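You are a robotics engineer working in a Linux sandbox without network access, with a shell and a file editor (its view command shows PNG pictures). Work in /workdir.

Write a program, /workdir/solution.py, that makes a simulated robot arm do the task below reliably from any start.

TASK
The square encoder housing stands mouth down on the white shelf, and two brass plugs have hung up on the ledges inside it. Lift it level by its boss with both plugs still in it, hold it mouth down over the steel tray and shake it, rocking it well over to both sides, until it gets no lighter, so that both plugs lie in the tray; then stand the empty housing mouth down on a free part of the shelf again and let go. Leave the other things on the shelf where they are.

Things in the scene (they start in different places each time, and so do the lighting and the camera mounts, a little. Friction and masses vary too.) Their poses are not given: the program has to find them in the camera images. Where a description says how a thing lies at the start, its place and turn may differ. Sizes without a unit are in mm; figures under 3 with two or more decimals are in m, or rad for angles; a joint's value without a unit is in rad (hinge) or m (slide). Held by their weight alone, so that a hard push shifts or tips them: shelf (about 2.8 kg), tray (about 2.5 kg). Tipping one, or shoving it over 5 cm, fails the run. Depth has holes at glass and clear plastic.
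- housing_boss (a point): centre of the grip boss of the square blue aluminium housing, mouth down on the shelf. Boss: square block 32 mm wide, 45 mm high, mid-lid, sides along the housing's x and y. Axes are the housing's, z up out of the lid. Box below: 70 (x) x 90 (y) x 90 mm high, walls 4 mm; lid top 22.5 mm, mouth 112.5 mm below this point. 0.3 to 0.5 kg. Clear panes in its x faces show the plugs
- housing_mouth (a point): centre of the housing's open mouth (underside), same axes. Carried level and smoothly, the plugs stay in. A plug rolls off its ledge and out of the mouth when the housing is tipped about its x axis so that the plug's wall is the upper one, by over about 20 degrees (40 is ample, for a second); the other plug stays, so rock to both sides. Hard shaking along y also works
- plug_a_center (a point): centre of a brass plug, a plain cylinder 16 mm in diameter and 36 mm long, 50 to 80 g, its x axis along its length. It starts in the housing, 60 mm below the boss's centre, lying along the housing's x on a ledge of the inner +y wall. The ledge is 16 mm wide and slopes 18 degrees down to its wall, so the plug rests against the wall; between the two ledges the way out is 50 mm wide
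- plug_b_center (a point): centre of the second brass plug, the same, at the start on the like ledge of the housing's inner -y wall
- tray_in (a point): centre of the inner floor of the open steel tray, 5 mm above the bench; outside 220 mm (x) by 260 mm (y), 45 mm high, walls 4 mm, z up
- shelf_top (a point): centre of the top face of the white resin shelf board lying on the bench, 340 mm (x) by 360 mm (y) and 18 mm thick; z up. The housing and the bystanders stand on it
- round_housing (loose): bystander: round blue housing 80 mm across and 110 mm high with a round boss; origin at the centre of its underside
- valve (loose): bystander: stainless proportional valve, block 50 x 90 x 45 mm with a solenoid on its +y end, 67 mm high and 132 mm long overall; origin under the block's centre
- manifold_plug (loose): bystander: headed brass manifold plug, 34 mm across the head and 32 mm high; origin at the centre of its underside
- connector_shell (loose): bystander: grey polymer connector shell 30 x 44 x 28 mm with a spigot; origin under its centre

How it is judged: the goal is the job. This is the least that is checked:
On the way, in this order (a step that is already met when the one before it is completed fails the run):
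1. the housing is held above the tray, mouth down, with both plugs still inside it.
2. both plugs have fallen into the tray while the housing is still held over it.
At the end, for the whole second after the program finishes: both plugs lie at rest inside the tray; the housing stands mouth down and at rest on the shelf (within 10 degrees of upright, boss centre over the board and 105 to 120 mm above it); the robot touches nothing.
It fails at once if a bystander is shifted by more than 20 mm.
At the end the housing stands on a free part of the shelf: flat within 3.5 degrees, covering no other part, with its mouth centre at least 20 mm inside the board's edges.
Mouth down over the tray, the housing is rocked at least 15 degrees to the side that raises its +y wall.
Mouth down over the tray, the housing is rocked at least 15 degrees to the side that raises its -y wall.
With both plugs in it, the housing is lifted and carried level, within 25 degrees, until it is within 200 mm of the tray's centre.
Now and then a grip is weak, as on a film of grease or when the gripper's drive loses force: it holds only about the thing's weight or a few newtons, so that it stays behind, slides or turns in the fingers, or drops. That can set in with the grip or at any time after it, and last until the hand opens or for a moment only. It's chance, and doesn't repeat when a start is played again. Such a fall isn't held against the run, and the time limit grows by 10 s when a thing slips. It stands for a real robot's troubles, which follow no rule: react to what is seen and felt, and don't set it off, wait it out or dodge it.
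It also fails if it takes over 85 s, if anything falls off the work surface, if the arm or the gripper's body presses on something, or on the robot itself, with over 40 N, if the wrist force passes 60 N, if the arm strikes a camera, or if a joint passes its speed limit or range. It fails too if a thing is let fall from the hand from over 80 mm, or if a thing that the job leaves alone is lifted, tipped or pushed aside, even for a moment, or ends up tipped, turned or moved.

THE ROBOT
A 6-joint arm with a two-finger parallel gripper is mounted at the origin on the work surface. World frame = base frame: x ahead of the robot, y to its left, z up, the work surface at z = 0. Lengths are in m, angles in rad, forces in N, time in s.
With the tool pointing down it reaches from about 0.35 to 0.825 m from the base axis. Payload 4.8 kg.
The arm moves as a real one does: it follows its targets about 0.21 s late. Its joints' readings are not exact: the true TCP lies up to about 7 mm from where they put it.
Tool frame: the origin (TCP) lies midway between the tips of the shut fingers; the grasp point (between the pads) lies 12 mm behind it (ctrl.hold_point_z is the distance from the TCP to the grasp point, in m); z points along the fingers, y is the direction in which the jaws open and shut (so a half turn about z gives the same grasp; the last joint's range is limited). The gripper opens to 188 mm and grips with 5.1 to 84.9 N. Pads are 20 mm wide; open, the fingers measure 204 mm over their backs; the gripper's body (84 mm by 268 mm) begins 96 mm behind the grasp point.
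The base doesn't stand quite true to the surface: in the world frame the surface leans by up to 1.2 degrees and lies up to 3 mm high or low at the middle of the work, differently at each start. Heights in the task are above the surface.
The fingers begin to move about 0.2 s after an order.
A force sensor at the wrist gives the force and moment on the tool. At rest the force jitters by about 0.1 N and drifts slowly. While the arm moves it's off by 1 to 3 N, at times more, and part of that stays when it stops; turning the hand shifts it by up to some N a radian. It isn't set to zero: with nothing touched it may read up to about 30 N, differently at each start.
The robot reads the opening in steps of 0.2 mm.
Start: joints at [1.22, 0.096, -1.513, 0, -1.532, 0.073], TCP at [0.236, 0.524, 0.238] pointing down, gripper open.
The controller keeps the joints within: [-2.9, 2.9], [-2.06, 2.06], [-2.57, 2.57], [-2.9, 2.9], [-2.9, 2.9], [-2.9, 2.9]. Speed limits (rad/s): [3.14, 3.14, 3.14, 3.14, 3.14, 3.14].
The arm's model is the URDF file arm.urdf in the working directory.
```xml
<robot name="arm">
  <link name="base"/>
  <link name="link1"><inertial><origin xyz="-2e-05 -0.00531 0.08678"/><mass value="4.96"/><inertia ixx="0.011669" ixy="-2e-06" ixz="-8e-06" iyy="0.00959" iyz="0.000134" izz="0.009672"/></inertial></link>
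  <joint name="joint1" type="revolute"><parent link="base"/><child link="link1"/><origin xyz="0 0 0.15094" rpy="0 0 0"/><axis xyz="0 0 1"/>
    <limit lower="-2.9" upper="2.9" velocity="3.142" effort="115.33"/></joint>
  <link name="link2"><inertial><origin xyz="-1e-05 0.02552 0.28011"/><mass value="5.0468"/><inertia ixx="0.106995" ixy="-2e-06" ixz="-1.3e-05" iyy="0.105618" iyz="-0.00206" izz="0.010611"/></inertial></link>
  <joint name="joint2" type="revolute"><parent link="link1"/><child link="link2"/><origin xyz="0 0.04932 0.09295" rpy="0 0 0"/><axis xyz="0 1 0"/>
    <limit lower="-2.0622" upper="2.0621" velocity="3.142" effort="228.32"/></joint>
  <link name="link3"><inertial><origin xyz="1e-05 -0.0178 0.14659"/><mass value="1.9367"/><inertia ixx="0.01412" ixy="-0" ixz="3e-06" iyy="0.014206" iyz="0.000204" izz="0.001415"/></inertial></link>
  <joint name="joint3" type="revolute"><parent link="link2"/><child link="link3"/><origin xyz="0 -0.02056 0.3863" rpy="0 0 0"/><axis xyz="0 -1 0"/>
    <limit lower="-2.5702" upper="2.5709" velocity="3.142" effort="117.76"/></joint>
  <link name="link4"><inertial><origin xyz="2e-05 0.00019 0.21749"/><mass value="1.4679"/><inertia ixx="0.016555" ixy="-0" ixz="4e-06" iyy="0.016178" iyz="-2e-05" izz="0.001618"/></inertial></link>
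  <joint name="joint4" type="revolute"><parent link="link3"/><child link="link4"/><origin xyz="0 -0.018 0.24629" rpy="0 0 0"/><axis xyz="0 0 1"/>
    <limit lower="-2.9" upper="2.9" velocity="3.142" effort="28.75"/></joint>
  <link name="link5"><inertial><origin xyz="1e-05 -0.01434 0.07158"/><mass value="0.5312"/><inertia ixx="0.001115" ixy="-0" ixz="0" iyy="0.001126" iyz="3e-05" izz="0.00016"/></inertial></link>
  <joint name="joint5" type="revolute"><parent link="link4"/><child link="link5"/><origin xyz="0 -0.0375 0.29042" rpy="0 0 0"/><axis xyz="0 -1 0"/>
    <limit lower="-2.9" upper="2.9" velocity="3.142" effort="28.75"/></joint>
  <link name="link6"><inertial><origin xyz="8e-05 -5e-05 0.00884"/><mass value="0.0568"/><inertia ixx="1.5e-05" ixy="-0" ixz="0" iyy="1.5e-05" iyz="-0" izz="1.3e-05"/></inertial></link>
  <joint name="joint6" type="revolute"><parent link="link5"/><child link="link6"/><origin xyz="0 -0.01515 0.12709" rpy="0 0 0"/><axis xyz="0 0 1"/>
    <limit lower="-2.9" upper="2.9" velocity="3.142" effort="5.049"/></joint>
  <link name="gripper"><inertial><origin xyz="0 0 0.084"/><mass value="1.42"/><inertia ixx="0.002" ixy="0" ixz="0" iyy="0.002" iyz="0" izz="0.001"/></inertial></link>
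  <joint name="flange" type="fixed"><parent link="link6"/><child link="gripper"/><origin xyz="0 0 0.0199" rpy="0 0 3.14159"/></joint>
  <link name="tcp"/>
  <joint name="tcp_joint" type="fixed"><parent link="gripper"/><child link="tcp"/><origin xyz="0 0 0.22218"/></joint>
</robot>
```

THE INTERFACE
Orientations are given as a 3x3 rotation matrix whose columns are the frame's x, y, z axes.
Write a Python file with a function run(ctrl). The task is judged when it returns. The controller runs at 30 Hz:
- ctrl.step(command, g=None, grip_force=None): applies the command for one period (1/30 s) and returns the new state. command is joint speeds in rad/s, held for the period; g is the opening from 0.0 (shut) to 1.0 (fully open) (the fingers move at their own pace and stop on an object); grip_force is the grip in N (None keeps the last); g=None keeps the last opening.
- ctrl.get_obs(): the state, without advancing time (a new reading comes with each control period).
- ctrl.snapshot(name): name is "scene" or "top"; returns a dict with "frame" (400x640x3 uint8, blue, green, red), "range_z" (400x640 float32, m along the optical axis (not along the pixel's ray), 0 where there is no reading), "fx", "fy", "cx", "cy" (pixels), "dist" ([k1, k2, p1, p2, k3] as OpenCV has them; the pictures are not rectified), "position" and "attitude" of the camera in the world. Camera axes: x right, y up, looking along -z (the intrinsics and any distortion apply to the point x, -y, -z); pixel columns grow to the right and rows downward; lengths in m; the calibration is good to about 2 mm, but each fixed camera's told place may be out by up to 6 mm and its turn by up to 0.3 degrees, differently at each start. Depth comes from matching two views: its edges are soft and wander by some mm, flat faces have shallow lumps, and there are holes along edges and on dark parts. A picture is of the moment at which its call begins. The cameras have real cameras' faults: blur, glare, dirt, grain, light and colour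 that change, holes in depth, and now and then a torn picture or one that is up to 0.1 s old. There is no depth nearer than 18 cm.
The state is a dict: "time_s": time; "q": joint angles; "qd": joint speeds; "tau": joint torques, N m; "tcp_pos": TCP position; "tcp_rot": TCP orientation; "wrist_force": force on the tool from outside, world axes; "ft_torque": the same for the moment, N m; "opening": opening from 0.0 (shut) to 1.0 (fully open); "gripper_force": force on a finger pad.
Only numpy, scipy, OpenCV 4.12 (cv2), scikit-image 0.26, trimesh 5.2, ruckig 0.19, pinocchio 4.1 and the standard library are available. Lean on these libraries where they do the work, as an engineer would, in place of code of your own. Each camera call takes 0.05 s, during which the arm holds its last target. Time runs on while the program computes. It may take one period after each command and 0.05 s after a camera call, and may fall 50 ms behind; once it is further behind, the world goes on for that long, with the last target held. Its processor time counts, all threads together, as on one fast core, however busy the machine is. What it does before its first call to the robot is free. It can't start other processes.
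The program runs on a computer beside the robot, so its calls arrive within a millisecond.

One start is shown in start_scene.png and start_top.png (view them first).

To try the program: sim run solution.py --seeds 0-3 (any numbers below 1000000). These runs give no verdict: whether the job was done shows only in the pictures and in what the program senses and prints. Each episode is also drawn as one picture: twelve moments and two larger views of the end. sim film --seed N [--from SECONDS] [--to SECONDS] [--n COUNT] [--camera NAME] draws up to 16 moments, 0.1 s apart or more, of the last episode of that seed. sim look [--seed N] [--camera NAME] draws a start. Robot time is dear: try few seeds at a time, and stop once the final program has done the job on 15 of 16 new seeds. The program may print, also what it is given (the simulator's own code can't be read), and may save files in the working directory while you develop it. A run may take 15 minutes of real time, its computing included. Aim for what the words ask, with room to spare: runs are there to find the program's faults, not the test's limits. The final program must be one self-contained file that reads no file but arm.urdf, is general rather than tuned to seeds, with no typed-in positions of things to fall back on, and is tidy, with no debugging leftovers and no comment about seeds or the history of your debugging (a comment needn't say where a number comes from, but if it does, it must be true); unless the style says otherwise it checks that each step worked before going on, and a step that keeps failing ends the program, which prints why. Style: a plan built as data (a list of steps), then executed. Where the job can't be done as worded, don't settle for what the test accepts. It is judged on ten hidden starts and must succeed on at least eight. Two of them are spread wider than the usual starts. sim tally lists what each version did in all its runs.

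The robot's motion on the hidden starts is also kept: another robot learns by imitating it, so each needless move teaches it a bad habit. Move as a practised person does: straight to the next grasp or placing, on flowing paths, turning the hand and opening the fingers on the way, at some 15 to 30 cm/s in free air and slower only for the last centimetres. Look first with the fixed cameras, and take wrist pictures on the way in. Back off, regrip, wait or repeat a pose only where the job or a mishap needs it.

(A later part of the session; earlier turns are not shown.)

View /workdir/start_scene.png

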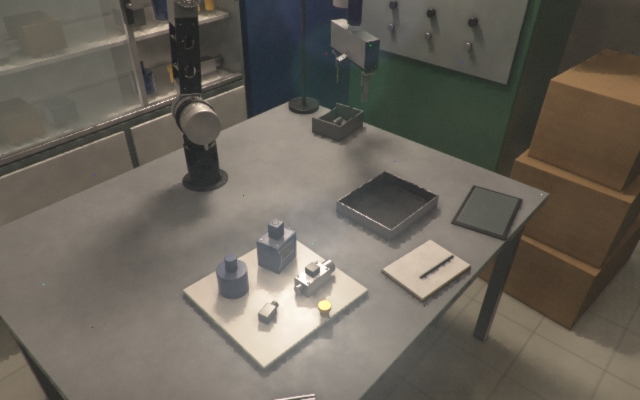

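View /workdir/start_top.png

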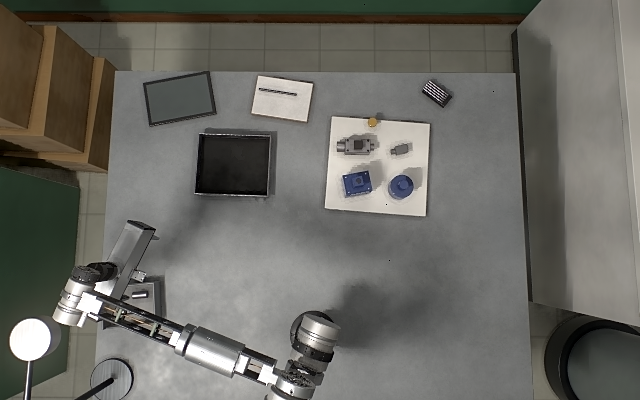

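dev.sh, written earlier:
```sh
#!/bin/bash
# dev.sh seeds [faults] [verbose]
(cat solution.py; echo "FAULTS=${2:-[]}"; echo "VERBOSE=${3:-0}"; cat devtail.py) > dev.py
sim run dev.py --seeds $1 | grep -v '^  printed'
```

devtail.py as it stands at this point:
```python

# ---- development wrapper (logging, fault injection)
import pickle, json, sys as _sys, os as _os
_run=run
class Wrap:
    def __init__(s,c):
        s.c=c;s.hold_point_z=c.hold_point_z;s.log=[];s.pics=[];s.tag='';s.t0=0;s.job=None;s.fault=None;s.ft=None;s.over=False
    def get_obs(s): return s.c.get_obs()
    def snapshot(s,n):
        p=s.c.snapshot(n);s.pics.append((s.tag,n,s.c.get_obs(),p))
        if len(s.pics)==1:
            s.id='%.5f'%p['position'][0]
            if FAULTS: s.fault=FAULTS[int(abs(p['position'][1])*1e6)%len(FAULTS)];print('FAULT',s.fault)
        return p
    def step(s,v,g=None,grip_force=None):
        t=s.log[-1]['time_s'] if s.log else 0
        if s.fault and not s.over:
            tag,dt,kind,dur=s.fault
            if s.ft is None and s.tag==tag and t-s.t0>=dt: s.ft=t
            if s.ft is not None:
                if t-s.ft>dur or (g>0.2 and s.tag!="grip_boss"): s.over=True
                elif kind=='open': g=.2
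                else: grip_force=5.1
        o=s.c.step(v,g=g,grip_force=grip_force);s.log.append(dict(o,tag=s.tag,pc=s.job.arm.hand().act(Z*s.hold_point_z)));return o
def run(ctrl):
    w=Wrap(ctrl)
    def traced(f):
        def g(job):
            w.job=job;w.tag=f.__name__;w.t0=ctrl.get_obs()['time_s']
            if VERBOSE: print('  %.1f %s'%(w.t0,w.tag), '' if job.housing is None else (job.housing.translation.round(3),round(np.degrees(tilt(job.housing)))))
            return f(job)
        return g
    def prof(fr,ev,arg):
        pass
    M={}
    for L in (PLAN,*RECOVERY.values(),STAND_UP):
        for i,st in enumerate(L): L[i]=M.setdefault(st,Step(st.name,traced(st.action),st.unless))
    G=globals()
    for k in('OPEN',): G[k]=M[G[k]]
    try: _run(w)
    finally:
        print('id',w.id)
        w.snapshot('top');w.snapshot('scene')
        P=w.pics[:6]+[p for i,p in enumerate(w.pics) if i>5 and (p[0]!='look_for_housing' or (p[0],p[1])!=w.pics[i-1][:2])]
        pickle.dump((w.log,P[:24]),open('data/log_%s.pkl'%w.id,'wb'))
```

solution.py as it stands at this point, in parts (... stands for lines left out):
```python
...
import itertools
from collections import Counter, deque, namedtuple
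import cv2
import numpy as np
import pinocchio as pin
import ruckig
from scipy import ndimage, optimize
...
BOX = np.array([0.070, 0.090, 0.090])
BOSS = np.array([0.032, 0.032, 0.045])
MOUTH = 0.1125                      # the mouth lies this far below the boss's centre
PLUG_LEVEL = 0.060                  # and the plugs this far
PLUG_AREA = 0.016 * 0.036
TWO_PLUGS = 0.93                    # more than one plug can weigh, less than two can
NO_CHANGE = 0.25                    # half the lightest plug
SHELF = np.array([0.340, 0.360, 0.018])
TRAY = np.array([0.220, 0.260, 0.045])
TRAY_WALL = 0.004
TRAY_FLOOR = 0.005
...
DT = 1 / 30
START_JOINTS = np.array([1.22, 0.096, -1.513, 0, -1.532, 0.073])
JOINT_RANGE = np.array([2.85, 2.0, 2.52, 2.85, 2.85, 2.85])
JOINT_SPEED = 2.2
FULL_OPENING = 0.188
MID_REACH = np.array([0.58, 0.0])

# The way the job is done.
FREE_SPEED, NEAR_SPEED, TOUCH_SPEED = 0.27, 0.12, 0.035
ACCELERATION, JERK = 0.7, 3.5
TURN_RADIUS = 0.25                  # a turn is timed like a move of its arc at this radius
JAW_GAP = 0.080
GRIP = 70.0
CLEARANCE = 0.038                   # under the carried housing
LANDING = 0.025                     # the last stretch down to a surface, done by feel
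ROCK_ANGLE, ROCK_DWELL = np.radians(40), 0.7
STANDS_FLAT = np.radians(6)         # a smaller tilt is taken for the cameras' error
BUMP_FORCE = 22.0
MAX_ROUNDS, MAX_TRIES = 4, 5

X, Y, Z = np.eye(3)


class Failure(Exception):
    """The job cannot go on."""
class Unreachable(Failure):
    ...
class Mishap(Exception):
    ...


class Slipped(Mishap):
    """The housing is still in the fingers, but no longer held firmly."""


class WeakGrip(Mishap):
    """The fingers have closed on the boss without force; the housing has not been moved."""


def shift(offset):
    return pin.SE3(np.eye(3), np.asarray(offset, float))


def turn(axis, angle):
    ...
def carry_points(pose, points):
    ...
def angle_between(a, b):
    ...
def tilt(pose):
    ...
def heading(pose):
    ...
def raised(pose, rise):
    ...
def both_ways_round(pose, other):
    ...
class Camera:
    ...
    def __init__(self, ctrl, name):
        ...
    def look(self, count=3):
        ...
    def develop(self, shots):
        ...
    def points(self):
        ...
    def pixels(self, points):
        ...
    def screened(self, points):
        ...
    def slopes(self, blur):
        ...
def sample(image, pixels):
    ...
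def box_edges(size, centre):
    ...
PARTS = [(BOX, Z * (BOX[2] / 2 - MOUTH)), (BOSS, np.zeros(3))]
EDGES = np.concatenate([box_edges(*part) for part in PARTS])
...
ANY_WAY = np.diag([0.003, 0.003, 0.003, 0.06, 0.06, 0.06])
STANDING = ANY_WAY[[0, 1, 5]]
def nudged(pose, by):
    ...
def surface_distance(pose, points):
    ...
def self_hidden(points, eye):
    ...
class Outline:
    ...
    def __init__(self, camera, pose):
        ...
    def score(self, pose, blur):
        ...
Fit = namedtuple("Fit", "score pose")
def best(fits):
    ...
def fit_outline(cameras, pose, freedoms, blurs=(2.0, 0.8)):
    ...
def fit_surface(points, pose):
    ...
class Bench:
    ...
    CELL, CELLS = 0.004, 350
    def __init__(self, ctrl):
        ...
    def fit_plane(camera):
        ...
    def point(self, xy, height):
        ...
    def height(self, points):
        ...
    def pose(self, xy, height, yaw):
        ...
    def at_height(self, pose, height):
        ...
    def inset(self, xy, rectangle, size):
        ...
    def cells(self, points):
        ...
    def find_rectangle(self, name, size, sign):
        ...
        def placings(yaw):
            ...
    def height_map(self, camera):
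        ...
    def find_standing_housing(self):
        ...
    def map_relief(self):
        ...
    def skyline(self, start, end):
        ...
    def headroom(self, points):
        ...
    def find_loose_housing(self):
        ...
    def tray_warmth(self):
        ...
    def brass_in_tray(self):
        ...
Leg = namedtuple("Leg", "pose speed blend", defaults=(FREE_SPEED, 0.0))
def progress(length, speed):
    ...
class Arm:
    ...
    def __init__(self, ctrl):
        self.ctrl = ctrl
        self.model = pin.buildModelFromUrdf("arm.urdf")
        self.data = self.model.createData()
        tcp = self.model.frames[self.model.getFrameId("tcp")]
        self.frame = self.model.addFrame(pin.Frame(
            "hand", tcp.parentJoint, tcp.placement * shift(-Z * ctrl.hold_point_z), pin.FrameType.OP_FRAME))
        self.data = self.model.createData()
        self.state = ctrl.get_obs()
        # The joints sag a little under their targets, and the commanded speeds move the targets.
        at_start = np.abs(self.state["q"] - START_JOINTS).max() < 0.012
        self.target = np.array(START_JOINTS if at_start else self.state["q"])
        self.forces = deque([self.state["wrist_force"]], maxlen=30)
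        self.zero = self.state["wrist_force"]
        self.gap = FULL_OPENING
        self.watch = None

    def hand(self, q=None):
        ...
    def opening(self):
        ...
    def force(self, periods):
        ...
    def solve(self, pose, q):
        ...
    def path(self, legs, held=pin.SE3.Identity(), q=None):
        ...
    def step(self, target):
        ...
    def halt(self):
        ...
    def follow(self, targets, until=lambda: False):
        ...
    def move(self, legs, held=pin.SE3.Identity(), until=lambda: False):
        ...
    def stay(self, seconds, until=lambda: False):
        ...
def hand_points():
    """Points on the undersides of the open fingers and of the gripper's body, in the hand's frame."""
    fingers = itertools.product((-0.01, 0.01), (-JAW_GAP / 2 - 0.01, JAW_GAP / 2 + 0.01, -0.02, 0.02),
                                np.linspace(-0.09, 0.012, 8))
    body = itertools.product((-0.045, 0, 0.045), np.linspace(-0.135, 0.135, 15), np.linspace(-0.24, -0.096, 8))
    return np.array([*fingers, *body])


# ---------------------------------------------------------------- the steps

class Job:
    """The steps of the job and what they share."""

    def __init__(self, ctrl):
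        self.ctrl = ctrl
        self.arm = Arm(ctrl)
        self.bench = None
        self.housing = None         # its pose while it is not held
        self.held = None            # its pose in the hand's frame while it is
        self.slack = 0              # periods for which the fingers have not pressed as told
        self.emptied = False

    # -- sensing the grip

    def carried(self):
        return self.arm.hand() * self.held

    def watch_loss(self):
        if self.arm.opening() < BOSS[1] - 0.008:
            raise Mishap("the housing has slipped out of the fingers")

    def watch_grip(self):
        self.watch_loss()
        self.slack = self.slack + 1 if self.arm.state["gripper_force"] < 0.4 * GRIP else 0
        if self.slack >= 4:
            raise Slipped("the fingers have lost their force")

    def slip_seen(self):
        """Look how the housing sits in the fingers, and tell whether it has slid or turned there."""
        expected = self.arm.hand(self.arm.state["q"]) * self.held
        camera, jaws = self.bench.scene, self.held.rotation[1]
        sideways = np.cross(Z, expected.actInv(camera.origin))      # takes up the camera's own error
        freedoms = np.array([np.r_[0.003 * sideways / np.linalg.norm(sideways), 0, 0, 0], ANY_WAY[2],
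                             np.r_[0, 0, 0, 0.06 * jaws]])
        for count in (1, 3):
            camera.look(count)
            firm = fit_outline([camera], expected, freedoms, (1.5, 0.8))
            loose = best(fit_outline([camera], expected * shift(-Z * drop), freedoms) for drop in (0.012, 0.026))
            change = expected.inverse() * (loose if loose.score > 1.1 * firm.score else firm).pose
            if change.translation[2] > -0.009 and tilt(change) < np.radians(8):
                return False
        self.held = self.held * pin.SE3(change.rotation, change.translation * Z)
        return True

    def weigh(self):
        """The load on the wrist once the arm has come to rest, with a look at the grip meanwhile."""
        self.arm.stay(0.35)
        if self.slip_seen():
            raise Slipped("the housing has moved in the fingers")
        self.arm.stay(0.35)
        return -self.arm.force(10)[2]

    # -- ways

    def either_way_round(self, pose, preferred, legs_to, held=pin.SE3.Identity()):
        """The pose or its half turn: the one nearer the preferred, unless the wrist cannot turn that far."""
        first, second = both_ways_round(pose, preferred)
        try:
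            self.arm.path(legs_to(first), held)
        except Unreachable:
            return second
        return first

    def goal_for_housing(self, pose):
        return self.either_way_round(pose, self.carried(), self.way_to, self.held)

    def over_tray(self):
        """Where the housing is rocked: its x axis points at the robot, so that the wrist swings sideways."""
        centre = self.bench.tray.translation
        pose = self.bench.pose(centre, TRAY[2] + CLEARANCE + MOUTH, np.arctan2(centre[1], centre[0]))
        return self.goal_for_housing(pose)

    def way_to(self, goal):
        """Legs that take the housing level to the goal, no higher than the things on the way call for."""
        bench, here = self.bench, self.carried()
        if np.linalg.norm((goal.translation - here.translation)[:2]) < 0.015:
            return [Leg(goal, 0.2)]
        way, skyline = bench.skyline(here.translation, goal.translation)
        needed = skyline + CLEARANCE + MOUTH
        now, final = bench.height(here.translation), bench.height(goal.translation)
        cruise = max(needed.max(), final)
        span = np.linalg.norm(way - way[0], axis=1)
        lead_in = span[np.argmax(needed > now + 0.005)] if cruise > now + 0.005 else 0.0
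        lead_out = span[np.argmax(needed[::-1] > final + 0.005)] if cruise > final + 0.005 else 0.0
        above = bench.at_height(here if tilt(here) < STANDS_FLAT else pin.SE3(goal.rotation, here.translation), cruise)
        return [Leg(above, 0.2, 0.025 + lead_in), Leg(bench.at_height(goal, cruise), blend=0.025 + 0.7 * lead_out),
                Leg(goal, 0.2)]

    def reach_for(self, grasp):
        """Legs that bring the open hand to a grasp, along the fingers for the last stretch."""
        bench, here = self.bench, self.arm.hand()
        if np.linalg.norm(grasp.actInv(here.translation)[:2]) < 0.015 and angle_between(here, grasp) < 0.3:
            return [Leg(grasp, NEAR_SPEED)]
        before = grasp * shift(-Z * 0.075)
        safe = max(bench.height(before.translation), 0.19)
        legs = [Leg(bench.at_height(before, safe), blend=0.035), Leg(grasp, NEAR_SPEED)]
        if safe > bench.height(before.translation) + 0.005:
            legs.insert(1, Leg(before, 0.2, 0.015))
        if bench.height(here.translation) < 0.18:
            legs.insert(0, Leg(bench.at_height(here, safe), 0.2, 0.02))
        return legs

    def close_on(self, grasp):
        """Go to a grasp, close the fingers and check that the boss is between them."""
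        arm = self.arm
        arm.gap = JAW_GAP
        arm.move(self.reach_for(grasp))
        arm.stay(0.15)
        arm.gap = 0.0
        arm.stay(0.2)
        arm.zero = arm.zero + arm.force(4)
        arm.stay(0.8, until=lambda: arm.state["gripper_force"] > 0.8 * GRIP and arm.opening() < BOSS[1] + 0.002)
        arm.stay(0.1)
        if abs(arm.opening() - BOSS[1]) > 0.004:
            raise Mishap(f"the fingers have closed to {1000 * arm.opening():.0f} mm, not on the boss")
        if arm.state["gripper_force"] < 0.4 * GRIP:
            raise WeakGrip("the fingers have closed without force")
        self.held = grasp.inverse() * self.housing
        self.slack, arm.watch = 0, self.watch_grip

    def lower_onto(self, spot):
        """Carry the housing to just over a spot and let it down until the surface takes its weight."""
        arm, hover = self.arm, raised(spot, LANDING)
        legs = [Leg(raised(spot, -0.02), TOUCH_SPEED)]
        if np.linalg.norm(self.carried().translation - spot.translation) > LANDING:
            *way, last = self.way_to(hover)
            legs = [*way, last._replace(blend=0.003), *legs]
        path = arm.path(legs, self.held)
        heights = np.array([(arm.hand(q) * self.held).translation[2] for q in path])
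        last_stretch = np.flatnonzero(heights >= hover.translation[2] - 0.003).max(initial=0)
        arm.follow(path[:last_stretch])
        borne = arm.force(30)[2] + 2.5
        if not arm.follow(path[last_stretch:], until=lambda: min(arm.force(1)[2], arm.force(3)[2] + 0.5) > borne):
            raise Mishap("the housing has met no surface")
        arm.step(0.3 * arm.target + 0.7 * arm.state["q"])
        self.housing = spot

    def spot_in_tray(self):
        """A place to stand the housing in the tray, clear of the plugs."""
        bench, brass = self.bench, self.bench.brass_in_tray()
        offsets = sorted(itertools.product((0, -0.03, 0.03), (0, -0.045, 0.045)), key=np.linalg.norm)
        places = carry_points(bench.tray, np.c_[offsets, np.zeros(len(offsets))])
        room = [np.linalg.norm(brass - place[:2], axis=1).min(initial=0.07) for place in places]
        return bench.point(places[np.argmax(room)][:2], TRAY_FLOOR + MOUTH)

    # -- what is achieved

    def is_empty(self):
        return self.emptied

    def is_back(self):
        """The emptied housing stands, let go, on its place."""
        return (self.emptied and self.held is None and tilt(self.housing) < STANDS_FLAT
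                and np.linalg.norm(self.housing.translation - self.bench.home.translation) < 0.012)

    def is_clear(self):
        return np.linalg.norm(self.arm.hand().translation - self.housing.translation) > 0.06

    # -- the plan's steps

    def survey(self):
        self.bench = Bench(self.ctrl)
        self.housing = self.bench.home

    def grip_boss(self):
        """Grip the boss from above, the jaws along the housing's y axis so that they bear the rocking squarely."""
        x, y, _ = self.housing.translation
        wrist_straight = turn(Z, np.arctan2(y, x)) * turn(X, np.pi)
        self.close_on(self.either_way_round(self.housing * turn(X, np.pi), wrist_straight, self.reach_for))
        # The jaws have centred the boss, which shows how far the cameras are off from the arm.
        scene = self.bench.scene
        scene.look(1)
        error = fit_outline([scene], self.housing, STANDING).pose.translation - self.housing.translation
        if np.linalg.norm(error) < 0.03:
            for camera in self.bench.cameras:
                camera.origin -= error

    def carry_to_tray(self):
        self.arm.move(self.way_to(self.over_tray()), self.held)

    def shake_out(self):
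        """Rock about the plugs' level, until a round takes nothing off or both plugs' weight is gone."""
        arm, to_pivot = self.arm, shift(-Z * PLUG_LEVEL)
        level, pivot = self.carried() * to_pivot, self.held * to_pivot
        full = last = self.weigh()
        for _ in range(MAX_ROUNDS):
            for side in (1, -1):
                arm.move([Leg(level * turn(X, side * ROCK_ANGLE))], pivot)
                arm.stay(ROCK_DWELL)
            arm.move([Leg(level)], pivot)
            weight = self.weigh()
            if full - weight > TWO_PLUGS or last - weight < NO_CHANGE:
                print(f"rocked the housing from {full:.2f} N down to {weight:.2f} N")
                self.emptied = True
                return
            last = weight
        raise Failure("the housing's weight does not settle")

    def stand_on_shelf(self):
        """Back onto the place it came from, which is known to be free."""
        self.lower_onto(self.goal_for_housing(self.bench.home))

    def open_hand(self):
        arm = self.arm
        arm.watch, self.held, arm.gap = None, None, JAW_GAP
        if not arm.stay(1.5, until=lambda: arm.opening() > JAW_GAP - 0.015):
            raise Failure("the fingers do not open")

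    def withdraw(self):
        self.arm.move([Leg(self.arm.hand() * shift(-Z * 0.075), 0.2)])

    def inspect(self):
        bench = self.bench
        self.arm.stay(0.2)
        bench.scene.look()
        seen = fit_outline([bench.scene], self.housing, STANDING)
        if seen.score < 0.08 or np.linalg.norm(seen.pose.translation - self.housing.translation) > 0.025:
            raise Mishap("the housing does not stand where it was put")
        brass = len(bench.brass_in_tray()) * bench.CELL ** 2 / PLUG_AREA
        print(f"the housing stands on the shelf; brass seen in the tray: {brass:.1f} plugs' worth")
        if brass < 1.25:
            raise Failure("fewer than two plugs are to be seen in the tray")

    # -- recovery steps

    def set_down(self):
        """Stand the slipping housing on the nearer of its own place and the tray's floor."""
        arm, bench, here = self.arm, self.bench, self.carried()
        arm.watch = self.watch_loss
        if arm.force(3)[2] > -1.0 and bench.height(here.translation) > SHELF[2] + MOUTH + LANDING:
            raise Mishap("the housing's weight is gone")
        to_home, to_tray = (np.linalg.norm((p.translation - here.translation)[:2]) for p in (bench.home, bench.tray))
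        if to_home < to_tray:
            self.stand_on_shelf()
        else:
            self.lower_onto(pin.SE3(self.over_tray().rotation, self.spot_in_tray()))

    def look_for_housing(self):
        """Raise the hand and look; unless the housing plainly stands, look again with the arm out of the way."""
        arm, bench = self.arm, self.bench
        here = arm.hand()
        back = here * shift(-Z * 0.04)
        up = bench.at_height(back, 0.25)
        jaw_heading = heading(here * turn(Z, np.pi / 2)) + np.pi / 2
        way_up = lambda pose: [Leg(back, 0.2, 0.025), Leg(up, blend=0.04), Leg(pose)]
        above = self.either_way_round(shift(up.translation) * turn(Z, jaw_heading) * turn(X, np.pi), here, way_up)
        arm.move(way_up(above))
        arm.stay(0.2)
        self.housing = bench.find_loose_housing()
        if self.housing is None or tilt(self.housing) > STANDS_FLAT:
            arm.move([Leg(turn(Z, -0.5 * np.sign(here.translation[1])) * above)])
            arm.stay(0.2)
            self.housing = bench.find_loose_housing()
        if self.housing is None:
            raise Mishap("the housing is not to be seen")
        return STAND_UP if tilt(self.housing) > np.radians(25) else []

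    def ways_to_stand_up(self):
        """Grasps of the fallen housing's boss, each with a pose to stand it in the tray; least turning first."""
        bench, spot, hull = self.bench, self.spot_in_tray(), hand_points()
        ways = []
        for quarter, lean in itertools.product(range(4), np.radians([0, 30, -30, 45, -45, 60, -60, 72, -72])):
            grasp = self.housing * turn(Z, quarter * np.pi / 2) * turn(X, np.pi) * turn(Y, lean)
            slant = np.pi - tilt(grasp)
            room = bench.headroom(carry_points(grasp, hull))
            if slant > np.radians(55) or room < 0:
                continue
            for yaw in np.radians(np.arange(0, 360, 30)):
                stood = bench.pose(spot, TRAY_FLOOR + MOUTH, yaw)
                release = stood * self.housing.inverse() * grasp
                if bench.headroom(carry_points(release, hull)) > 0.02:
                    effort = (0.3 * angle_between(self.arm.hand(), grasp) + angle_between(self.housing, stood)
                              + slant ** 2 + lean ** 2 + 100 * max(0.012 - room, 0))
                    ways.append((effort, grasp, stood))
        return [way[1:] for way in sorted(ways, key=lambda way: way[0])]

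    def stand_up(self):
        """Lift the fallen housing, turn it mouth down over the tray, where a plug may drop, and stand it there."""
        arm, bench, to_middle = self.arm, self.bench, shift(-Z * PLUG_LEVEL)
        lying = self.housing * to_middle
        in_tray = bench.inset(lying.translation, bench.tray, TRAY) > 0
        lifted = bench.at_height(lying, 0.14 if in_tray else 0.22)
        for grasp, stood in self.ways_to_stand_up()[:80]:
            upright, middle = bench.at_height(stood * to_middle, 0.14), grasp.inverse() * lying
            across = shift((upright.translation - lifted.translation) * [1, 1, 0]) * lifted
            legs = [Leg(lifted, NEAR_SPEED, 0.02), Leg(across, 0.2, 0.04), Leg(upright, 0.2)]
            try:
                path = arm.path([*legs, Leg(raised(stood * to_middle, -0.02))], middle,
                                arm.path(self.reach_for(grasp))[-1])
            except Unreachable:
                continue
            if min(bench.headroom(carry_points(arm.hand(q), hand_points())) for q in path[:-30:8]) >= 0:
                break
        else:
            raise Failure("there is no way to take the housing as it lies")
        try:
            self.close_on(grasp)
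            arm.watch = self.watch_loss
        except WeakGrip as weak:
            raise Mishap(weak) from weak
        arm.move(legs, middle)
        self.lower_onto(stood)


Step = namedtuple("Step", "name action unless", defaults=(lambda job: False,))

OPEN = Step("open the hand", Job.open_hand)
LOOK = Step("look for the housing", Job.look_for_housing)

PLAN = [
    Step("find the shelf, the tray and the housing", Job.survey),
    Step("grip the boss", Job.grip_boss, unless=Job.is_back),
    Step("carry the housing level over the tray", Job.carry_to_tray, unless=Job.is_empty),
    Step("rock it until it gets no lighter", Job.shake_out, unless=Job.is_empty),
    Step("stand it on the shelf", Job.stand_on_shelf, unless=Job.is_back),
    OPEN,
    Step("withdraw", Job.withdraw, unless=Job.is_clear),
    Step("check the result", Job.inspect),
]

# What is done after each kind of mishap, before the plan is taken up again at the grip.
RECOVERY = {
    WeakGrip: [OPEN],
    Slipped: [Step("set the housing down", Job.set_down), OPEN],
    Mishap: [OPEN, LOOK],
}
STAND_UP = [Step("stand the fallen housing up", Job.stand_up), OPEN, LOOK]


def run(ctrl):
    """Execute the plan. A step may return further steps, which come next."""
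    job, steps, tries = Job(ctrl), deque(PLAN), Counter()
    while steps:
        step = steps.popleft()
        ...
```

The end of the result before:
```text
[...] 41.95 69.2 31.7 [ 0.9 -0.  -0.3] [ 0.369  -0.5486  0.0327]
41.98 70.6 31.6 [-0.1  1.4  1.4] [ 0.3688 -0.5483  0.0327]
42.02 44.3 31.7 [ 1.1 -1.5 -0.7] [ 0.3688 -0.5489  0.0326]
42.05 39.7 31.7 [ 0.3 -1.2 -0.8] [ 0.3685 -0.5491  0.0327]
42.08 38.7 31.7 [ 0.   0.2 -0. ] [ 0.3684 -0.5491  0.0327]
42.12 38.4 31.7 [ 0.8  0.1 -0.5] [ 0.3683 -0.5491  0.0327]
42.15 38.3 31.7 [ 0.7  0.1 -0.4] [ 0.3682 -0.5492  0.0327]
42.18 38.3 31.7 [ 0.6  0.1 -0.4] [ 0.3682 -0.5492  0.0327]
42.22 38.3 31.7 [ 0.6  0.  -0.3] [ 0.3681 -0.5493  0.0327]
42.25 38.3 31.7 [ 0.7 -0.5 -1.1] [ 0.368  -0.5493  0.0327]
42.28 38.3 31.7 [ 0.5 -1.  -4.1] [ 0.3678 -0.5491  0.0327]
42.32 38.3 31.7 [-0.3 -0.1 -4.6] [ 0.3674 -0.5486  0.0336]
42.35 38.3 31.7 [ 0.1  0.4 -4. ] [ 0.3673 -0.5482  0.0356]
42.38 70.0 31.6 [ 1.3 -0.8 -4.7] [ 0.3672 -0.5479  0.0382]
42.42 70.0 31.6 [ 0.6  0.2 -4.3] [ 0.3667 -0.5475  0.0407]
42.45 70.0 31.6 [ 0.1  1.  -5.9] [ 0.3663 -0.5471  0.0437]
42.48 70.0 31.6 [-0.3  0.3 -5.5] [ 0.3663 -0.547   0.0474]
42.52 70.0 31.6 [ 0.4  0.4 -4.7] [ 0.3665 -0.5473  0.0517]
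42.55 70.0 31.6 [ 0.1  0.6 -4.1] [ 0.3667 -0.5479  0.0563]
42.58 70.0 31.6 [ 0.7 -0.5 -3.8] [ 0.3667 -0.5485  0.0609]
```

```bash
cd /workdir; python - <<'E'
s=open('solution.py').read()
def rep(a,b):
    global s
    assert s.count(a)==1,(s.count(a),a)
    s=s.replace(a,b)
def between(a,b,new):
    global s
    i=s.index(a);j=s.index(b,i);s=s[:i]+new+s[j:]
rep("GRIP = 70.0\n","GRIP = 70.0\nFIRM = 0.75 * GRIP                  # a grip that presses less than this is failing\n")
rep("BUMP_FORCE = 22.0\n","FALLEN = np.radians(25)             # tilted further, the housing must be stood up before it is carried\nBUMP_FORCE = 22.0\n")
rep('"""The fingers have closed on the boss without force; the housing has not been moved."""','"""The grip is not firm, but the housing is still in its place."""')
between("    def watch_grip","    def slip_seen",'''    def watch_grip(self):
        arm = self.arm
        self.watch_loss()
        self.slack = self.slack + 1 if arm.state["gripper_force"] < FIRM else 0
        if self.slack < 3:
            return
        if np.linalg.norm((arm.hand(arm.state["q"]) * self.held).translation - self.housing.translation) < 0.005:
            arm.halt()
            raise WeakGrip("the grip is weak")
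        if self.is_upright():
            raise Slipped("the grip has weakened")

''')
rep('''arm.state["gripper_force"] > 0.8 * GRIP and''','''arm.state["gripper_force"] > FIRM and''')
rep('''        if arm.state["gripper_force"] < 0.4 * GRIP:
            raise WeakGrip("the fingers have closed without force")''','''        if arm.state["gripper_force"] < FIRM:
            raise WeakGrip("the grip is weak")''')
rep('''    def is_empty(self):''','''    def is_upright(self):
        return tilt(self.housing) < FALLEN

    def is_empty(self):''')
rep('''        return STAND_UP if tilt(self.housing) > np.radians(25) else []
''','')
between("        try:\n            self.close_on(grasp)","Step = namedtuple",'''        self.close_on(grasp)
        arm.move(legs, middle)
        self.lower_onto(stood)
        return [OPEN, LOOK, STAND_UP]


# ---------------------------------------------------------------- the plan

''')
rep('''LOOK = Step("look for the housing", Job.look_for_housing)
''','''LOOK = Step("look for the housing", Job.look_for_housing)
STAND_UP = Step("stand the fallen housing up", Job.stand_up, unless=Job.is_upright)
''')
rep("    WeakGrip: [OPEN],","    WeakGrip: [OPEN, STAND_UP],")
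rep("    Mishap: [OPEN, LOOK],","    Mishap: [OPEN, LOOK, STAND_UP],")
rep('''STAND_UP = [Step("stand the fallen housing up", Job.stand_up), OPEN, LOOK]
''','')
rep('''        self.data = self.model.createData()
        tcp =''','''        tcp =''')
rep("        self.housing = None         # its pose while it is not held","        self.housing = None         # its pose where it last stood or lay")
rep('''                path = arm.path([*legs, Leg(raised(stood * to_middle, -0.02))], middle,
                                arm.path(self.reach_for(grasp))[-1])''','''                at_grasp = arm.path(self.reach_for(grasp))[-1]
                path = arm.path([*legs, Leg(stood * to_middle)], middle, at_grasp)''')
rep("for q in path[:-30:8]) >= 0","for q in path[::8]) >= 0")
open('solution.py','w').write(s)
d=open('devtail.py').read()
d=d.replace("(PLAN,*RECOVERY.values(),STAND_UP)","(PLAN,*RECOVERY.values())").replace("('OPEN',)","('OPEN','LOOK','STAND_UP')")
d=d.replace("else: grip_force=5.1","else: grip_force=5.1 if kind=='weak' else 35.")
open('devtail.py','w').write(d)
E
sed -n '/^# -* the arm/,$p' solution.py; awk 'length>120' solution.py
```

```bash
cd /workdir; ./dev.sh 26 "[('carry_to_tray',0,'half',30)]" 1; ./dev.sh 27 "[('stand_on_shelf',1.6,'half',30)]" 1; ./dev.sh 28 "[('shake_out',2.3,'open',.3)]" 1
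```

```text
# ---------------------------------------------------------------- the arm

# A straight move to a pose. The next leg sets in when this one has `blend` metres left to go.
Leg = namedtuple("Leg", "pose speed blend", defaults=(FREE_SPEED, 0.0))


def progress(length, speed):
    """The share of a move that is done after each period, with limited acceleration and jerk."""
    move, course = ruckig.InputParameter(1), ruckig.Trajectory(1)
    move.target_position, move.max_velocity = [length], [speed]
    move.max_acceleration, move.max_jerk = [ACCELERATION], [JERK]
    ruckig.Ruckig(1).calculate(move, course)
    times = np.minimum(np.arange(DT, course.duration + 1.5 * DT, DT), course.duration)
    return np.array([course.at_time(t)[0][0] for t in times]) / length


class Arm:
    """Moves the hand, whose frame is the tool's, but with its origin at the grasp point."""

    def __init__(self, ctrl):
        self.ctrl = ctrl
        self.model = pin.buildModelFromUrdf("arm.urdf")
        tcp = self.model.frames[self.model.getFrameId("tcp")]
        self.frame = self.model.addFrame(pin.Frame(
            "hand", tcp.parentJoint, tcp.placement * shift(-Z * ctrl.hold_point_z), pin.FrameType.OP_FRAME))
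        self.data = self.model.createData()
        self.state = ctrl.get_obs()
        # The joints sag a little under their targets, and the commanded speeds move the targets.
        at_start = np.abs(self.state["q"] - START_JOINTS).max() < 0.012
        self.target = np.array(START_JOINTS if at_start else self.state["q"])
        self.forces = deque([self.state["wrist_force"]], maxlen=30)
        self.zero = self.state["wrist_force"]
        self.gap = FULL_OPENING
        self.watch = None

    def hand(self, q=None):
        pin.framesForwardKinematics(self.model, self.data, self.target if q is None else q)
        return self.data.oMf[self.frame].copy()

    def opening(self):
        return self.state["opening"] * FULL_OPENING

    def force(self, periods):
        return np.mean(list(self.forces)[-periods:], axis=0) - self.zero

    def solve(self, pose, q):
        for _ in range(12):
            now = self.hand(q)
            error = np.r_[pose.translation - now.translation, pin.log3(pose.rotation @ now.rotation.T)]
            if np.abs(error).max() < 2e-5:
                if (np.abs(q) > JOINT_RANGE).any():
                    break
                return q
            J = pin.computeFrameJacobian(self.model, self.data, q, self.frame, pin.LOCAL_WORLD_ALIGNED)
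            q = q + np.linalg.solve(J.T @ J + 1e-5 * np.eye(6), J.T @ error)
        raise Unreachable(f"the arm cannot bring the hand to {pose.translation.round(3)}")

    def path(self, legs, held=pin.SE3.Identity(), q=None):
        """Joint targets that take a frame fixed in the hand along the legs, which overlap into one flowing move."""
        q = self.target if q is None else q
        start = last = self.hand(q) * held
        moves, begin = [], 0
        for leg in legs:
            travel, spin = leg.pose.translation - last.translation, pin.log3(leg.pose.rotation @ last.rotation.T)
            length = max(np.linalg.norm(travel), TURN_RADIUS * np.linalg.norm(spin), 1e-5)
            shares = progress(length, leg.speed)
            moves.append((begin, shares, travel, spin))
            begin += np.searchsorted(shares * length, length - leg.blend - 1e-6) + 1
            last = leg.pose
        targets = [q]
        for tick in range(max(begin + len(shares) for begin, shares, _, _ in moves)):
            position, rotation = start.translation, start.rotation
            for begin, shares, travel, spin in moves:
                if tick >= begin:
                    share = shares[min(tick - begin, len(shares) - 1)]
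                    position, rotation = position + share * travel, pin.exp3(share * spin) @ rotation
            targets.append(self.solve(pin.SE3(rotation, position) * held.inverse(), targets[-1]))
        haste = np.abs(np.diff(targets, axis=0)).max() / DT / JOINT_SPEED
        if haste > 2:
            raise Unreachable("the way leads too near a singular pose")
        ticks = np.linspace(0, len(targets) - 1, int(np.ceil((len(targets) - 1) * max(haste, 1))) + 1)[1:]
        return np.transpose([np.interp(ticks, np.arange(len(targets)), joint) for joint in np.transpose(targets)])

    def step(self, target):
        speeds = np.clip((target - self.target) / DT, -JOINT_SPEED, JOINT_SPEED)
        self.state = self.ctrl.step(speeds, g=self.gap / FULL_OPENING, grip_force=GRIP)
        self.target = self.target + speeds * DT
        self.forces.append(self.state["wrist_force"])

    def halt(self):
        """Draw the targets back to where the joints are, so that the arm does not run on."""
        self.step(self.state["q"])

    def follow(self, targets, until=lambda: False):
        """Step through joint targets; tells whether `until` came true, which ends the move."""
        for target in targets:
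            self.step(target)
            if until():
                return True
            if np.linalg.norm(self.force(2)) > BUMP_FORCE:
                self.halt()
                raise Mishap("the hand has run into something")
            if self.watch:
                self.watch()
        return False

    def move(self, legs, held=pin.SE3.Identity(), until=lambda: False):
        return self.follow(self.path(legs, held), until)

    def stay(self, seconds, until=lambda: False):
        return self.follow([self.target] * round(seconds / DT), until)


def hand_points():
    """Points on the undersides of the open fingers and of the gripper's body, in the hand's frame."""
    fingers = itertools.product((-0.01, 0.01), (-JAW_GAP / 2 - 0.01, JAW_GAP / 2 + 0.01, -0.02, 0.02),
                                np.linspace(-0.09, 0.012, 8))
    body = itertools.product((-0.045, 0, 0.045), np.linspace(-0.135, 0.135, 15), np.linspace(-0.24, -0.096, 8))
    return np.array([*fingers, *body])


# ---------------------------------------------------------------- the steps

class Job:
    """The steps of the job and what they share."""

    def __init__(self, ctrl):
        self.ctrl = ctrl
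        self.arm = Arm(ctrl)
        self.bench = None
        self.housing = None         # its pose where it last stood or lay
        self.held = None            # its pose in the hand's frame while it is
        self.slack = 0              # periods for which the fingers have not pressed as told
        self.emptied = False

    # -- sensing the grip

    def carried(self):
        return self.arm.hand() * self.held

    def watch_loss(self):
        if self.arm.opening() < BOSS[1] - 0.008:
            raise Mishap("the housing has slipped out of the fingers")

    def watch_grip(self):
        arm = self.arm
        self.watch_loss()
        self.slack = self.slack + 1 if arm.state["gripper_force"] < FIRM else 0
        if self.slack < 3:
            return
        if np.linalg.norm((arm.hand(arm.state["q"]) * self.held).translation - self.housing.translation) < 0.005:
            arm.halt()
            raise WeakGrip("the grip is weak")
        if self.is_upright():
            raise Slipped("the grip has weakened")

    def slip_seen(self):
        """Look how the housing sits in the fingers, and tell whether it has slid or turned there."""
        expected = self.arm.hand(self.arm.state["q"]) * self.held
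        camera, jaws = self.bench.scene, self.held.rotation[1]
        sideways = np.cross(Z, expected.actInv(camera.origin))      # takes up the camera's own error
        freedoms = np.array([np.r_[0.003 * sideways / np.linalg.norm(sideways), 0, 0, 0], ANY_WAY[2],
                             np.r_[0, 0, 0, 0.06 * jaws]])
        for count in (1, 3):
            camera.look(count)
            firm = fit_outline([camera], expected, freedoms, (1.5, 0.8))
            loose = best(fit_outline([camera], expected * shift(-Z * drop), freedoms) for drop in (0.012, 0.026))
            change = expected.inverse() * (loose if loose.score > 1.1 * firm.score else firm).pose
            if change.translation[2] > -0.009 and tilt(change) < np.radians(8):
                return False
        self.held = self.held * pin.SE3(change.rotation, change.translation * Z)
        return True

    def weigh(self):
        """The load on the wrist once the arm has come to rest, with a look at the grip meanwhile."""
        self.arm.stay(0.35)
        if self.slip_seen():
            raise Slipped("the housing has moved in the fingers")
        self.arm.stay(0.35)
        return -self.arm.force(10)[2]

    # -- ways

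    def either_way_round(self, pose, preferred, legs_to, held=pin.SE3.Identity()):
        """The pose or its half turn: the one nearer the preferred, unless the wrist cannot turn that far."""
        first, second = both_ways_round(pose, preferred)
        try:
            self.arm.path(legs_to(first), held)
        except Unreachable:
            return second
        return first

    def goal_for_housing(self, pose):
        return self.either_way_round(pose, self.carried(), self.way_to, self.held)

    def over_tray(self):
        """Where the housing is rocked: its x axis points at the robot, so that the wrist swings sideways."""
        centre = self.bench.tray.translation
        pose = self.bench.pose(centre, TRAY[2] + CLEARANCE + MOUTH, np.arctan2(centre[1], centre[0]))
        return self.goal_for_housing(pose)

    def way_to(self, goal):
        """Legs that take the housing level to the goal, no higher than the things on the way call for."""
        bench, here = self.bench, self.carried()
        if np.linalg.norm((goal.translation - here.translation)[:2]) < 0.015:
            return [Leg(goal, 0.2)]
        way, skyline = bench.skyline(here.translation, goal.translation)
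        needed = skyline + CLEARANCE + MOUTH
        now, final = bench.height(here.translation), bench.height(goal.translation)
        cruise = max(needed.max(), final)
        span = np.linalg.norm(way - way[0], axis=1)
        lead_in = span[np.argmax(needed > now + 0.005)] if cruise > now + 0.005 else 0.0
        lead_out = span[np.argmax(needed[::-1] > final + 0.005)] if cruise > final + 0.005 else 0.0
        above = bench.at_height(here if tilt(here) < STANDS_FLAT else pin.SE3(goal.rotation, here.translation), cruise)
        return [Leg(above, 0.2, 0.025 + lead_in), Leg(bench.at_height(goal, cruise), blend=0.025 + 0.7 * lead_out),
                Leg(goal, 0.2)]

    def reach_for(self, grasp):
        """Legs that bring the open hand to a grasp, along the fingers for the last stretch."""
        bench, here = self.bench, self.arm.hand()
        if np.linalg.norm(grasp.actInv(here.translation)[:2]) < 0.015 and angle_between(here, grasp) < 0.3:
            return [Leg(grasp, NEAR_SPEED)]
        before = grasp * shift(-Z * 0.075)
        safe = max(bench.height(before.translation), 0.19)
        legs = [Leg(bench.at_height(before, safe), blend=0.035), Leg(grasp, NEAR_SPEED)]
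        if safe > bench.height(before.translation) + 0.005:
            legs.insert(1, Leg(before, 0.2, 0.015))
        if bench.height(here.translation) < 0.18:
            legs.insert(0, Leg(bench.at_height(here, safe), 0.2, 0.02))
        return legs

    def close_on(self, grasp):
        """Go to a grasp, close the fingers and check that the boss is between them."""
        arm = self.arm
        arm.gap = JAW_GAP
        arm.move(self.reach_for(grasp))
        arm.stay(0.15)
        arm.gap = 0.0
        arm.stay(0.2)
        arm.zero = arm.zero + arm.force(4)
        arm.stay(0.8, until=lambda: arm.state["gripper_force"] > FIRM and arm.opening() < BOSS[1] + 0.002)
        arm.stay(0.1)
        if abs(arm.opening() - BOSS[1]) > 0.004:
            raise Mishap(f"the fingers have closed to {1000 * arm.opening():.0f} mm, not on the boss")
        if arm.state["gripper_force"] < FIRM:
            raise WeakGrip("the grip is weak")
        self.held = grasp.inverse() * self.housing
        self.slack, arm.watch = 0, self.watch_grip

    def lower_onto(self, spot):
        """Carry the housing to just over a spot and let it down until the surface takes its weight."""
        arm, hover = self.arm, raised(spot, LANDING)
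        legs = [Leg(raised(spot, -0.02), TOUCH_SPEED)]
        if np.linalg.norm(self.carried().translation - spot.translation) > LANDING:
            *way, last = self.way_to(hover)
            legs = [*way, last._replace(blend=0.003), *legs]
        path = arm.path(legs, self.held)
        heights = np.array([(arm.hand(q) * self.held).translation[2] for q in path])
        last_stretch = np.flatnonzero(heights >= hover.translation[2] - 0.003).max(initial=0)
        arm.follow(path[:last_stretch])
        borne = arm.force(30)[2] + 2.5
        if not arm.follow(path[last_stretch:], until=lambda: min(arm.force(1)[2], arm.force(3)[2] + 0.5) > borne):
            raise Mishap("the housing has met no surface")
        arm.step(0.3 * arm.target + 0.7 * arm.state["q"])
        self.housing = spot

    def spot_in_tray(self):
        """A place to stand the housing in the tray, clear of the plugs."""
        bench, brass = self.bench, self.bench.brass_in_tray()
        offsets = sorted(itertools.product((0, -0.03, 0.03), (0, -0.045, 0.045)), key=np.linalg.norm)
        places = carry_points(bench.tray, np.c_[offsets, np.zeros(len(offsets))])
        room = [np.linalg.norm(brass - place[:2], axis=1).min(initial=0.07) for place in places]
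        return bench.point(places[np.argmax(room)][:2], TRAY_FLOOR + MOUTH)

    # -- what is achieved

    def is_upright(self):
        return tilt(self.housing) < FALLEN

    def is_empty(self):
        return self.emptied

    def is_back(self):
        """The emptied housing stands, let go, on its place."""
        return (self.emptied and self.held is None and tilt(self.housing) < STANDS_FLAT
                and np.linalg.norm(self.housing.translation - self.bench.home.translation) < 0.012)

    def is_clear(self):
        return np.linalg.norm(self.arm.hand().translation - self.housing.translation) > 0.06

    # -- the plan's steps

    def survey(self):
        self.bench = Bench(self.ctrl)
        self.housing = self.bench.home

    def grip_boss(self):
        """Grip the boss from above, the jaws along the housing's y axis so that they bear the rocking squarely."""
        x, y, _ = self.housing.translation
        wrist_straight = turn(Z, np.arctan2(y, x)) * turn(X, np.pi)
        self.close_on(self.either_way_round(self.housing * turn(X, np.pi), wrist_straight, self.reach_for))
        # The jaws have centred the boss, which shows how far the cameras are off from the arm.
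        scene = self.bench.scene
        scene.look(1)
        error = fit_outline([scene], self.housing, STANDING).pose.translation - self.housing.translation
        if np.linalg.norm(error) < 0.03:
            for camera in self.bench.cameras:
                camera.origin -= error

    def carry_to_tray(self):
        self.arm.move(self.way_to(self.over_tray()), self.held)

    def shake_out(self):
        """Rock about the plugs' level, until a round takes nothing off or both plugs' weight is gone."""
        arm, to_pivot = self.arm, shift(-Z * PLUG_LEVEL)
        level, pivot = self.carried() * to_pivot, self.held * to_pivot
        full = last = self.weigh()
        for _ in range(MAX_ROUNDS):
            for side in (1, -1):
                arm.move([Leg(level * turn(X, side * ROCK_ANGLE))], pivot)
                arm.stay(ROCK_DWELL)
            arm.move([Leg(level)], pivot)
            weight = self.weigh()
            if full - weight > TWO_PLUGS or last - weight < NO_CHANGE:
                print(f"rocked the housing from {full:.2f} N down to {weight:.2f} N")
                self.emptied = True
                return
            last = weight
        raise Failure("the housing's weight does not settle")

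    def stand_on_shelf(self):
        """Back onto the place it came from, which is known to be free."""
        self.lower_onto(self.goal_for_housing(self.bench.home))

    def open_hand(self):
        arm = self.arm
        arm.watch, self.held, arm.gap = None, None, JAW_GAP
        if not arm.stay(1.5, until=lambda: arm.opening() > JAW_GAP - 0.015):
            raise Failure("the fingers do not open")

    def withdraw(self):
        self.arm.move([Leg(self.arm.hand() * shift(-Z * 0.075), 0.2)])

    def inspect(self):
        bench = self.bench
        self.arm.stay(0.2)
        bench.scene.look()
        seen = fit_outline([bench.scene], self.housing, STANDING)
        if seen.score < 0.08 or np.linalg.norm(seen.pose.translation - self.housing.translation) > 0.025:
            raise Mishap("the housing does not stand where it was put")
        brass = len(bench.brass_in_tray()) * bench.CELL ** 2 / PLUG_AREA
        print(f"the housing stands on the shelf; brass seen in the tray: {brass:.1f} plugs' worth")
        if brass < 1.25:
            raise Failure("fewer than two plugs are to be seen in the tray")

    # -- recovery steps

    def set_down(self):
        """Stand the slipping housing on the nearer of its own place and the tray's floor."""
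        arm, bench, here = self.arm, self.bench, self.carried()
        arm.watch = self.watch_loss
        if arm.force(3)[2] > -1.0 and bench.height(here.translation) > SHELF[2] + MOUTH + LANDING:
            raise Mishap("the housing's weight is gone")
        to_home, to_tray = (np.linalg.norm((p.translation - here.translation)[:2]) for p in (bench.home, bench.tray))
        if to_home < to_tray:
            self.stand_on_shelf()
        else:
            self.lower_onto(pin.SE3(self.over_tray().rotation, self.spot_in_tray()))

    def look_for_housing(self):
        """Raise the hand and look; unless the housing plainly stands, look again with the arm out of the way."""
        arm, bench = self.arm, self.bench
        here = arm.hand()
        back = here * shift(-Z * 0.04)
        up = bench.at_height(back, 0.25)
        jaw_heading = heading(here * turn(Z, np.pi / 2)) + np.pi / 2
        way_up = lambda pose: [Leg(back, 0.2, 0.025), Leg(up, blend=0.04), Leg(pose)]
        above = self.either_way_round(shift(up.translation) * turn(Z, jaw_heading) * turn(X, np.pi), here, way_up)
        arm.move(way_up(above))
        arm.stay(0.2)
        self.housing = bench.find_loose_housing()
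        if self.housing is None or tilt(self.housing) > STANDS_FLAT:
            arm.move([Leg(turn(Z, -0.5 * np.sign(here.translation[1])) * above)])
            arm.stay(0.2)
            self.housing = bench.find_loose_housing()
        if self.housing is None:
            raise Mishap("the housing is not to be seen")

    def ways_to_stand_up(self):
        """Grasps of the fallen housing's boss, each with a pose to stand it in the tray; least turning first."""
        bench, spot, hull = self.bench, self.spot_in_tray(), hand_points()
        ways = []
        for quarter, lean in itertools.product(range(4), np.radians([0, 30, -30, 45, -45, 60, -60, 72, -72])):
            grasp = self.housing * turn(Z, quarter * np.pi / 2) * turn(X, np.pi) * turn(Y, lean)
            slant = np.pi - tilt(grasp)
            room = bench.headroom(carry_points(grasp, hull))
            if slant > np.radians(55) or room < 0:
                continue
            for yaw in np.radians(np.arange(0, 360, 30)):
                stood = bench.pose(spot, TRAY_FLOOR + MOUTH, yaw)
                release = stood * self.housing.inverse() * grasp
                if bench.headroom(carry_points(release, hull)) > 0.02:
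                    effort = (0.3 * angle_between(self.arm.hand(), grasp) + angle_between(self.housing, stood)
                              + slant ** 2 + lean ** 2 + 100 * max(0.012 - room, 0))
                    ways.append((effort, grasp, stood))
        return [way[1:] for way in sorted(ways, key=lambda way: way[0])]

    def stand_up(self):
        """Lift the fallen housing, turn it mouth down over the tray, where a plug may drop, and stand it there."""
        arm, bench, to_middle = self.arm, self.bench, shift(-Z * PLUG_LEVEL)
        lying = self.housing * to_middle
        in_tray = bench.inset(lying.translation, bench.tray, TRAY) > 0
        lifted = bench.at_height(lying, 0.14 if in_tray else 0.22)
        for grasp, stood in self.ways_to_stand_up()[:80]:
            upright, middle = bench.at_height(stood * to_middle, 0.14), grasp.inverse() * lying
            across = shift((upright.translation - lifted.translation) * [1, 1, 0]) * lifted
            legs = [Leg(lifted, NEAR_SPEED, 0.02), Leg(across, 0.2, 0.04), Leg(upright, 0.2)]
            try:
                at_grasp = arm.path(self.reach_for(grasp))[-1]
                path = arm.path([*legs, Leg(stood * to_middle)], middle, at_grasp)
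            except Unreachable:
                continue
            if min(bench.headroom(carry_points(arm.hand(q), hand_points())) for q in path[::8]) >= 0:
                break
        else:
            raise Failure("there is no way to take the housing as it lies")
        self.close_on(grasp)
        arm.move(legs, middle)
        self.lower_onto(stood)
        return [OPEN, LOOK, STAND_UP]


# ---------------------------------------------------------------- the plan

Step = namedtuple("Step", "name action unless", defaults=(lambda job: False,))

OPEN = Step("open the hand", Job.open_hand)
LOOK = Step("look for the housing", Job.look_for_housing)
STAND_UP = Step("stand the fallen housing up", Job.stand_up, unless=Job.is_upright)

PLAN = [
    Step("find the shelf, the tray and the housing", Job.survey),
    Step("grip the boss", Job.grip_boss, unless=Job.is_back),
    Step("carry the housing level over the tray", Job.carry_to_tray, unless=Job.is_empty),
    Step("rock it until it gets no lighter", Job.shake_out, unless=Job.is_empty),
    Step("stand it on the shelf", Job.stand_on_shelf, unless=Job.is_back),
    OPEN,
    Step("withdraw", Job.withdraw, unless=Job.is_clear),
    Step("check the result", Job.inspect),
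]

# What is done after each kind of mishap, before the plan is taken up again at the grip.
RECOVERY = {
    WeakGrip: [OPEN, STAND_UP],
    Slipped: [Step("set the housing down", Job.set_down), OPEN],
    Mishap: [OPEN, LOOK, STAND_UP],
}


def run(ctrl):
    """Execute the plan. A step may return further steps, which come next."""
    job, steps, tries = Job(ctrl), deque(PLAN), Counter()
    while steps:
        step = steps.popleft()
        if step.unless(job):
            continue
        tries[step] += 1
        try:
            if tries[step] > MAX_TRIES and step is not OPEN:
                raise Failure(f"no success after {MAX_TRIES} tries")
            steps.extendleft(reversed(step.action(job) or []))
        except Mishap as mishap:
            print(f"{step.name}: {mishap}")
            steps = deque(PLAN if step is PLAN[0] else RECOVERY[type(mishap)] + PLAN[1:])
        except Failure as failure:
            print(f"stopped at '{step.name}': {failure}")
            return
    print("done")
```

```text
seed 26: ran (30.04 s, 1.32 s of it while the program computed)
  peaks (forces smoothed over 0.04 s; joint_speed as a share of its limit): {'wrist_N': 15.3, 'joint_speed': 0.34}
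      0.0 survey 
    FAULT ('carry_to_tray', 0, 'half', 30)
      1.3 grip_boss (array([0.477, 0.227, 0.13 ]), 0)
      4.8 carry_to_tray (array([0.477, 0.227, 0.13 ]), 0)
    carry the housing level over the tray: the grip is weak
      4.9 open_hand (array([0.477, 0.227, 0.13 ]), 0)
      5.3 grip_boss (array([0.477, 0.227, 0.13 ]), 0)
      6.2 carry_to_tray (array([0.477, 0.227, 0.13 ]), 0)
      9.1 shake_out (array([0.477, 0.227, 0.13 ]), 0)
    rocked the housing from 5.41 N down to 4.33 N
      23.1 stand_on_shelf (array([0.477, 0.227, 0.13 ]), 0)
      26.8 open_hand (array([0.477, 0.227, 0.13 ]), 0)
      27.2 withdraw (array([0.477, 0.227, 0.13 ]), 0)
      28.1 inspect (array([0.477, 0.227, 0.13 ]), 0)
    the housing stands on the shelf; brass seen in the tray: 2.4 plugs' worth
    done
    id 0.31201
seed 26 drawn, picture: /workdir/pics/film_38_26.png
1 run
seed 27: ran (24.72 s, 0.7 s of it while the program computed)
  peaks (forces smoothed over 0.04 s; joint_speed as a share of its limit): {'wrist_N': 9.68, 'joint_speed': 0.36}
      0.0 survey 
    FAULT ('stand_on_shelf', 1.6, 'half', 30)
      1.0 grip_boss (array([ 0.525, -0.359,  0.126]), 1)
      6.4 carry_to_tray (array([ 0.525, -0.359,  0.126]), 1)
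      9.8 shake_out (array([ 0.525, -0.359,  0.126]), 1)
    rocked the housing from 4.87 N down to 3.71 N
      17.1 stand_on_shelf (array([ 0.525, -0.359,  0.126]), 1)
    stand it on the shelf: the grip has weakened
      18.8 set_down (array([ 0.525, -0.359,  0.126]), 1)
      21.6 open_hand (array([ 0.525, -0.359,  0.126]), 1)
      21.9 open_hand (array([ 0.525, -0.359,  0.126]), 1)
      22.0 withdraw (array([ 0.525, -0.359,  0.126]), 1)
      22.9 inspect (array([ 0.525, -0.359,  0.126]), 1)
    the housing stands on the shelf; brass seen in the tray: 1.9 plugs' worth
    done
    id 0.25777
seed 27 drawn, picture: /workdir/pics/film_39_27.png
1 run
seed 28: ran (30.7 s, 1.4 s of it while the program computed)
  peaks (forces smoothed over 0.04 s; joint_speed as a share of its limit): {'wrist_N': 17.54, 'joint_speed': 0.34}
      0.0 survey 
    FAULT ('shake_out', 2.3, 'open', 0.3)
      0.9 grip_boss (array([0.553, 0.08 , 0.131]), 1)
      5.0 carry_to_tray (array([0.553, 0.08 , 0.131]), 1)
      7.2 shake_out (array([0.553, 0.08 , 0.131]), 1)
    rock it until it gets no lighter: the grip has weakened
      9.8 set_down (array([0.553, 0.08 , 0.131]), 1)
    set the housing down: the housing has slipped out of the fingers
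      10.1 open_hand (array([0.553, 0.08 , 0.131]), 1)
      10.7 look_for_housing (array([0.553, 0.08 , 0.131]), 1)
      13.5 grip_boss (array([ 0.648, -0.175,  0.118]), 1)
      15.9 carry_to_tray (array([ 0.648, -0.175,  0.118]), 1)
      17.3 shake_out (array([ 0.648, -0.175,  0.118]), 1)
    rocked the housing from 4.45 N down to 4.52 N
      24.6 stand_on_shelf (array([ 0.648, -0.175,  0.118]), 1)
      27.6 open_hand (array([0.553, 0.08 , 0.131]), 1)
      28.0 withdraw (array([0.553, 0.08 , 0.131]), 1)
      28.9 inspect (array([0.553, 0.08 , 0.131]), 1)
    the housing stands on the shelf; brass seen in the tray: 2.5 plugs' worth
    done
    id 0.28178
seed 28 drawn, picture: /workdir/pics/film_40_28.png
1 run
```

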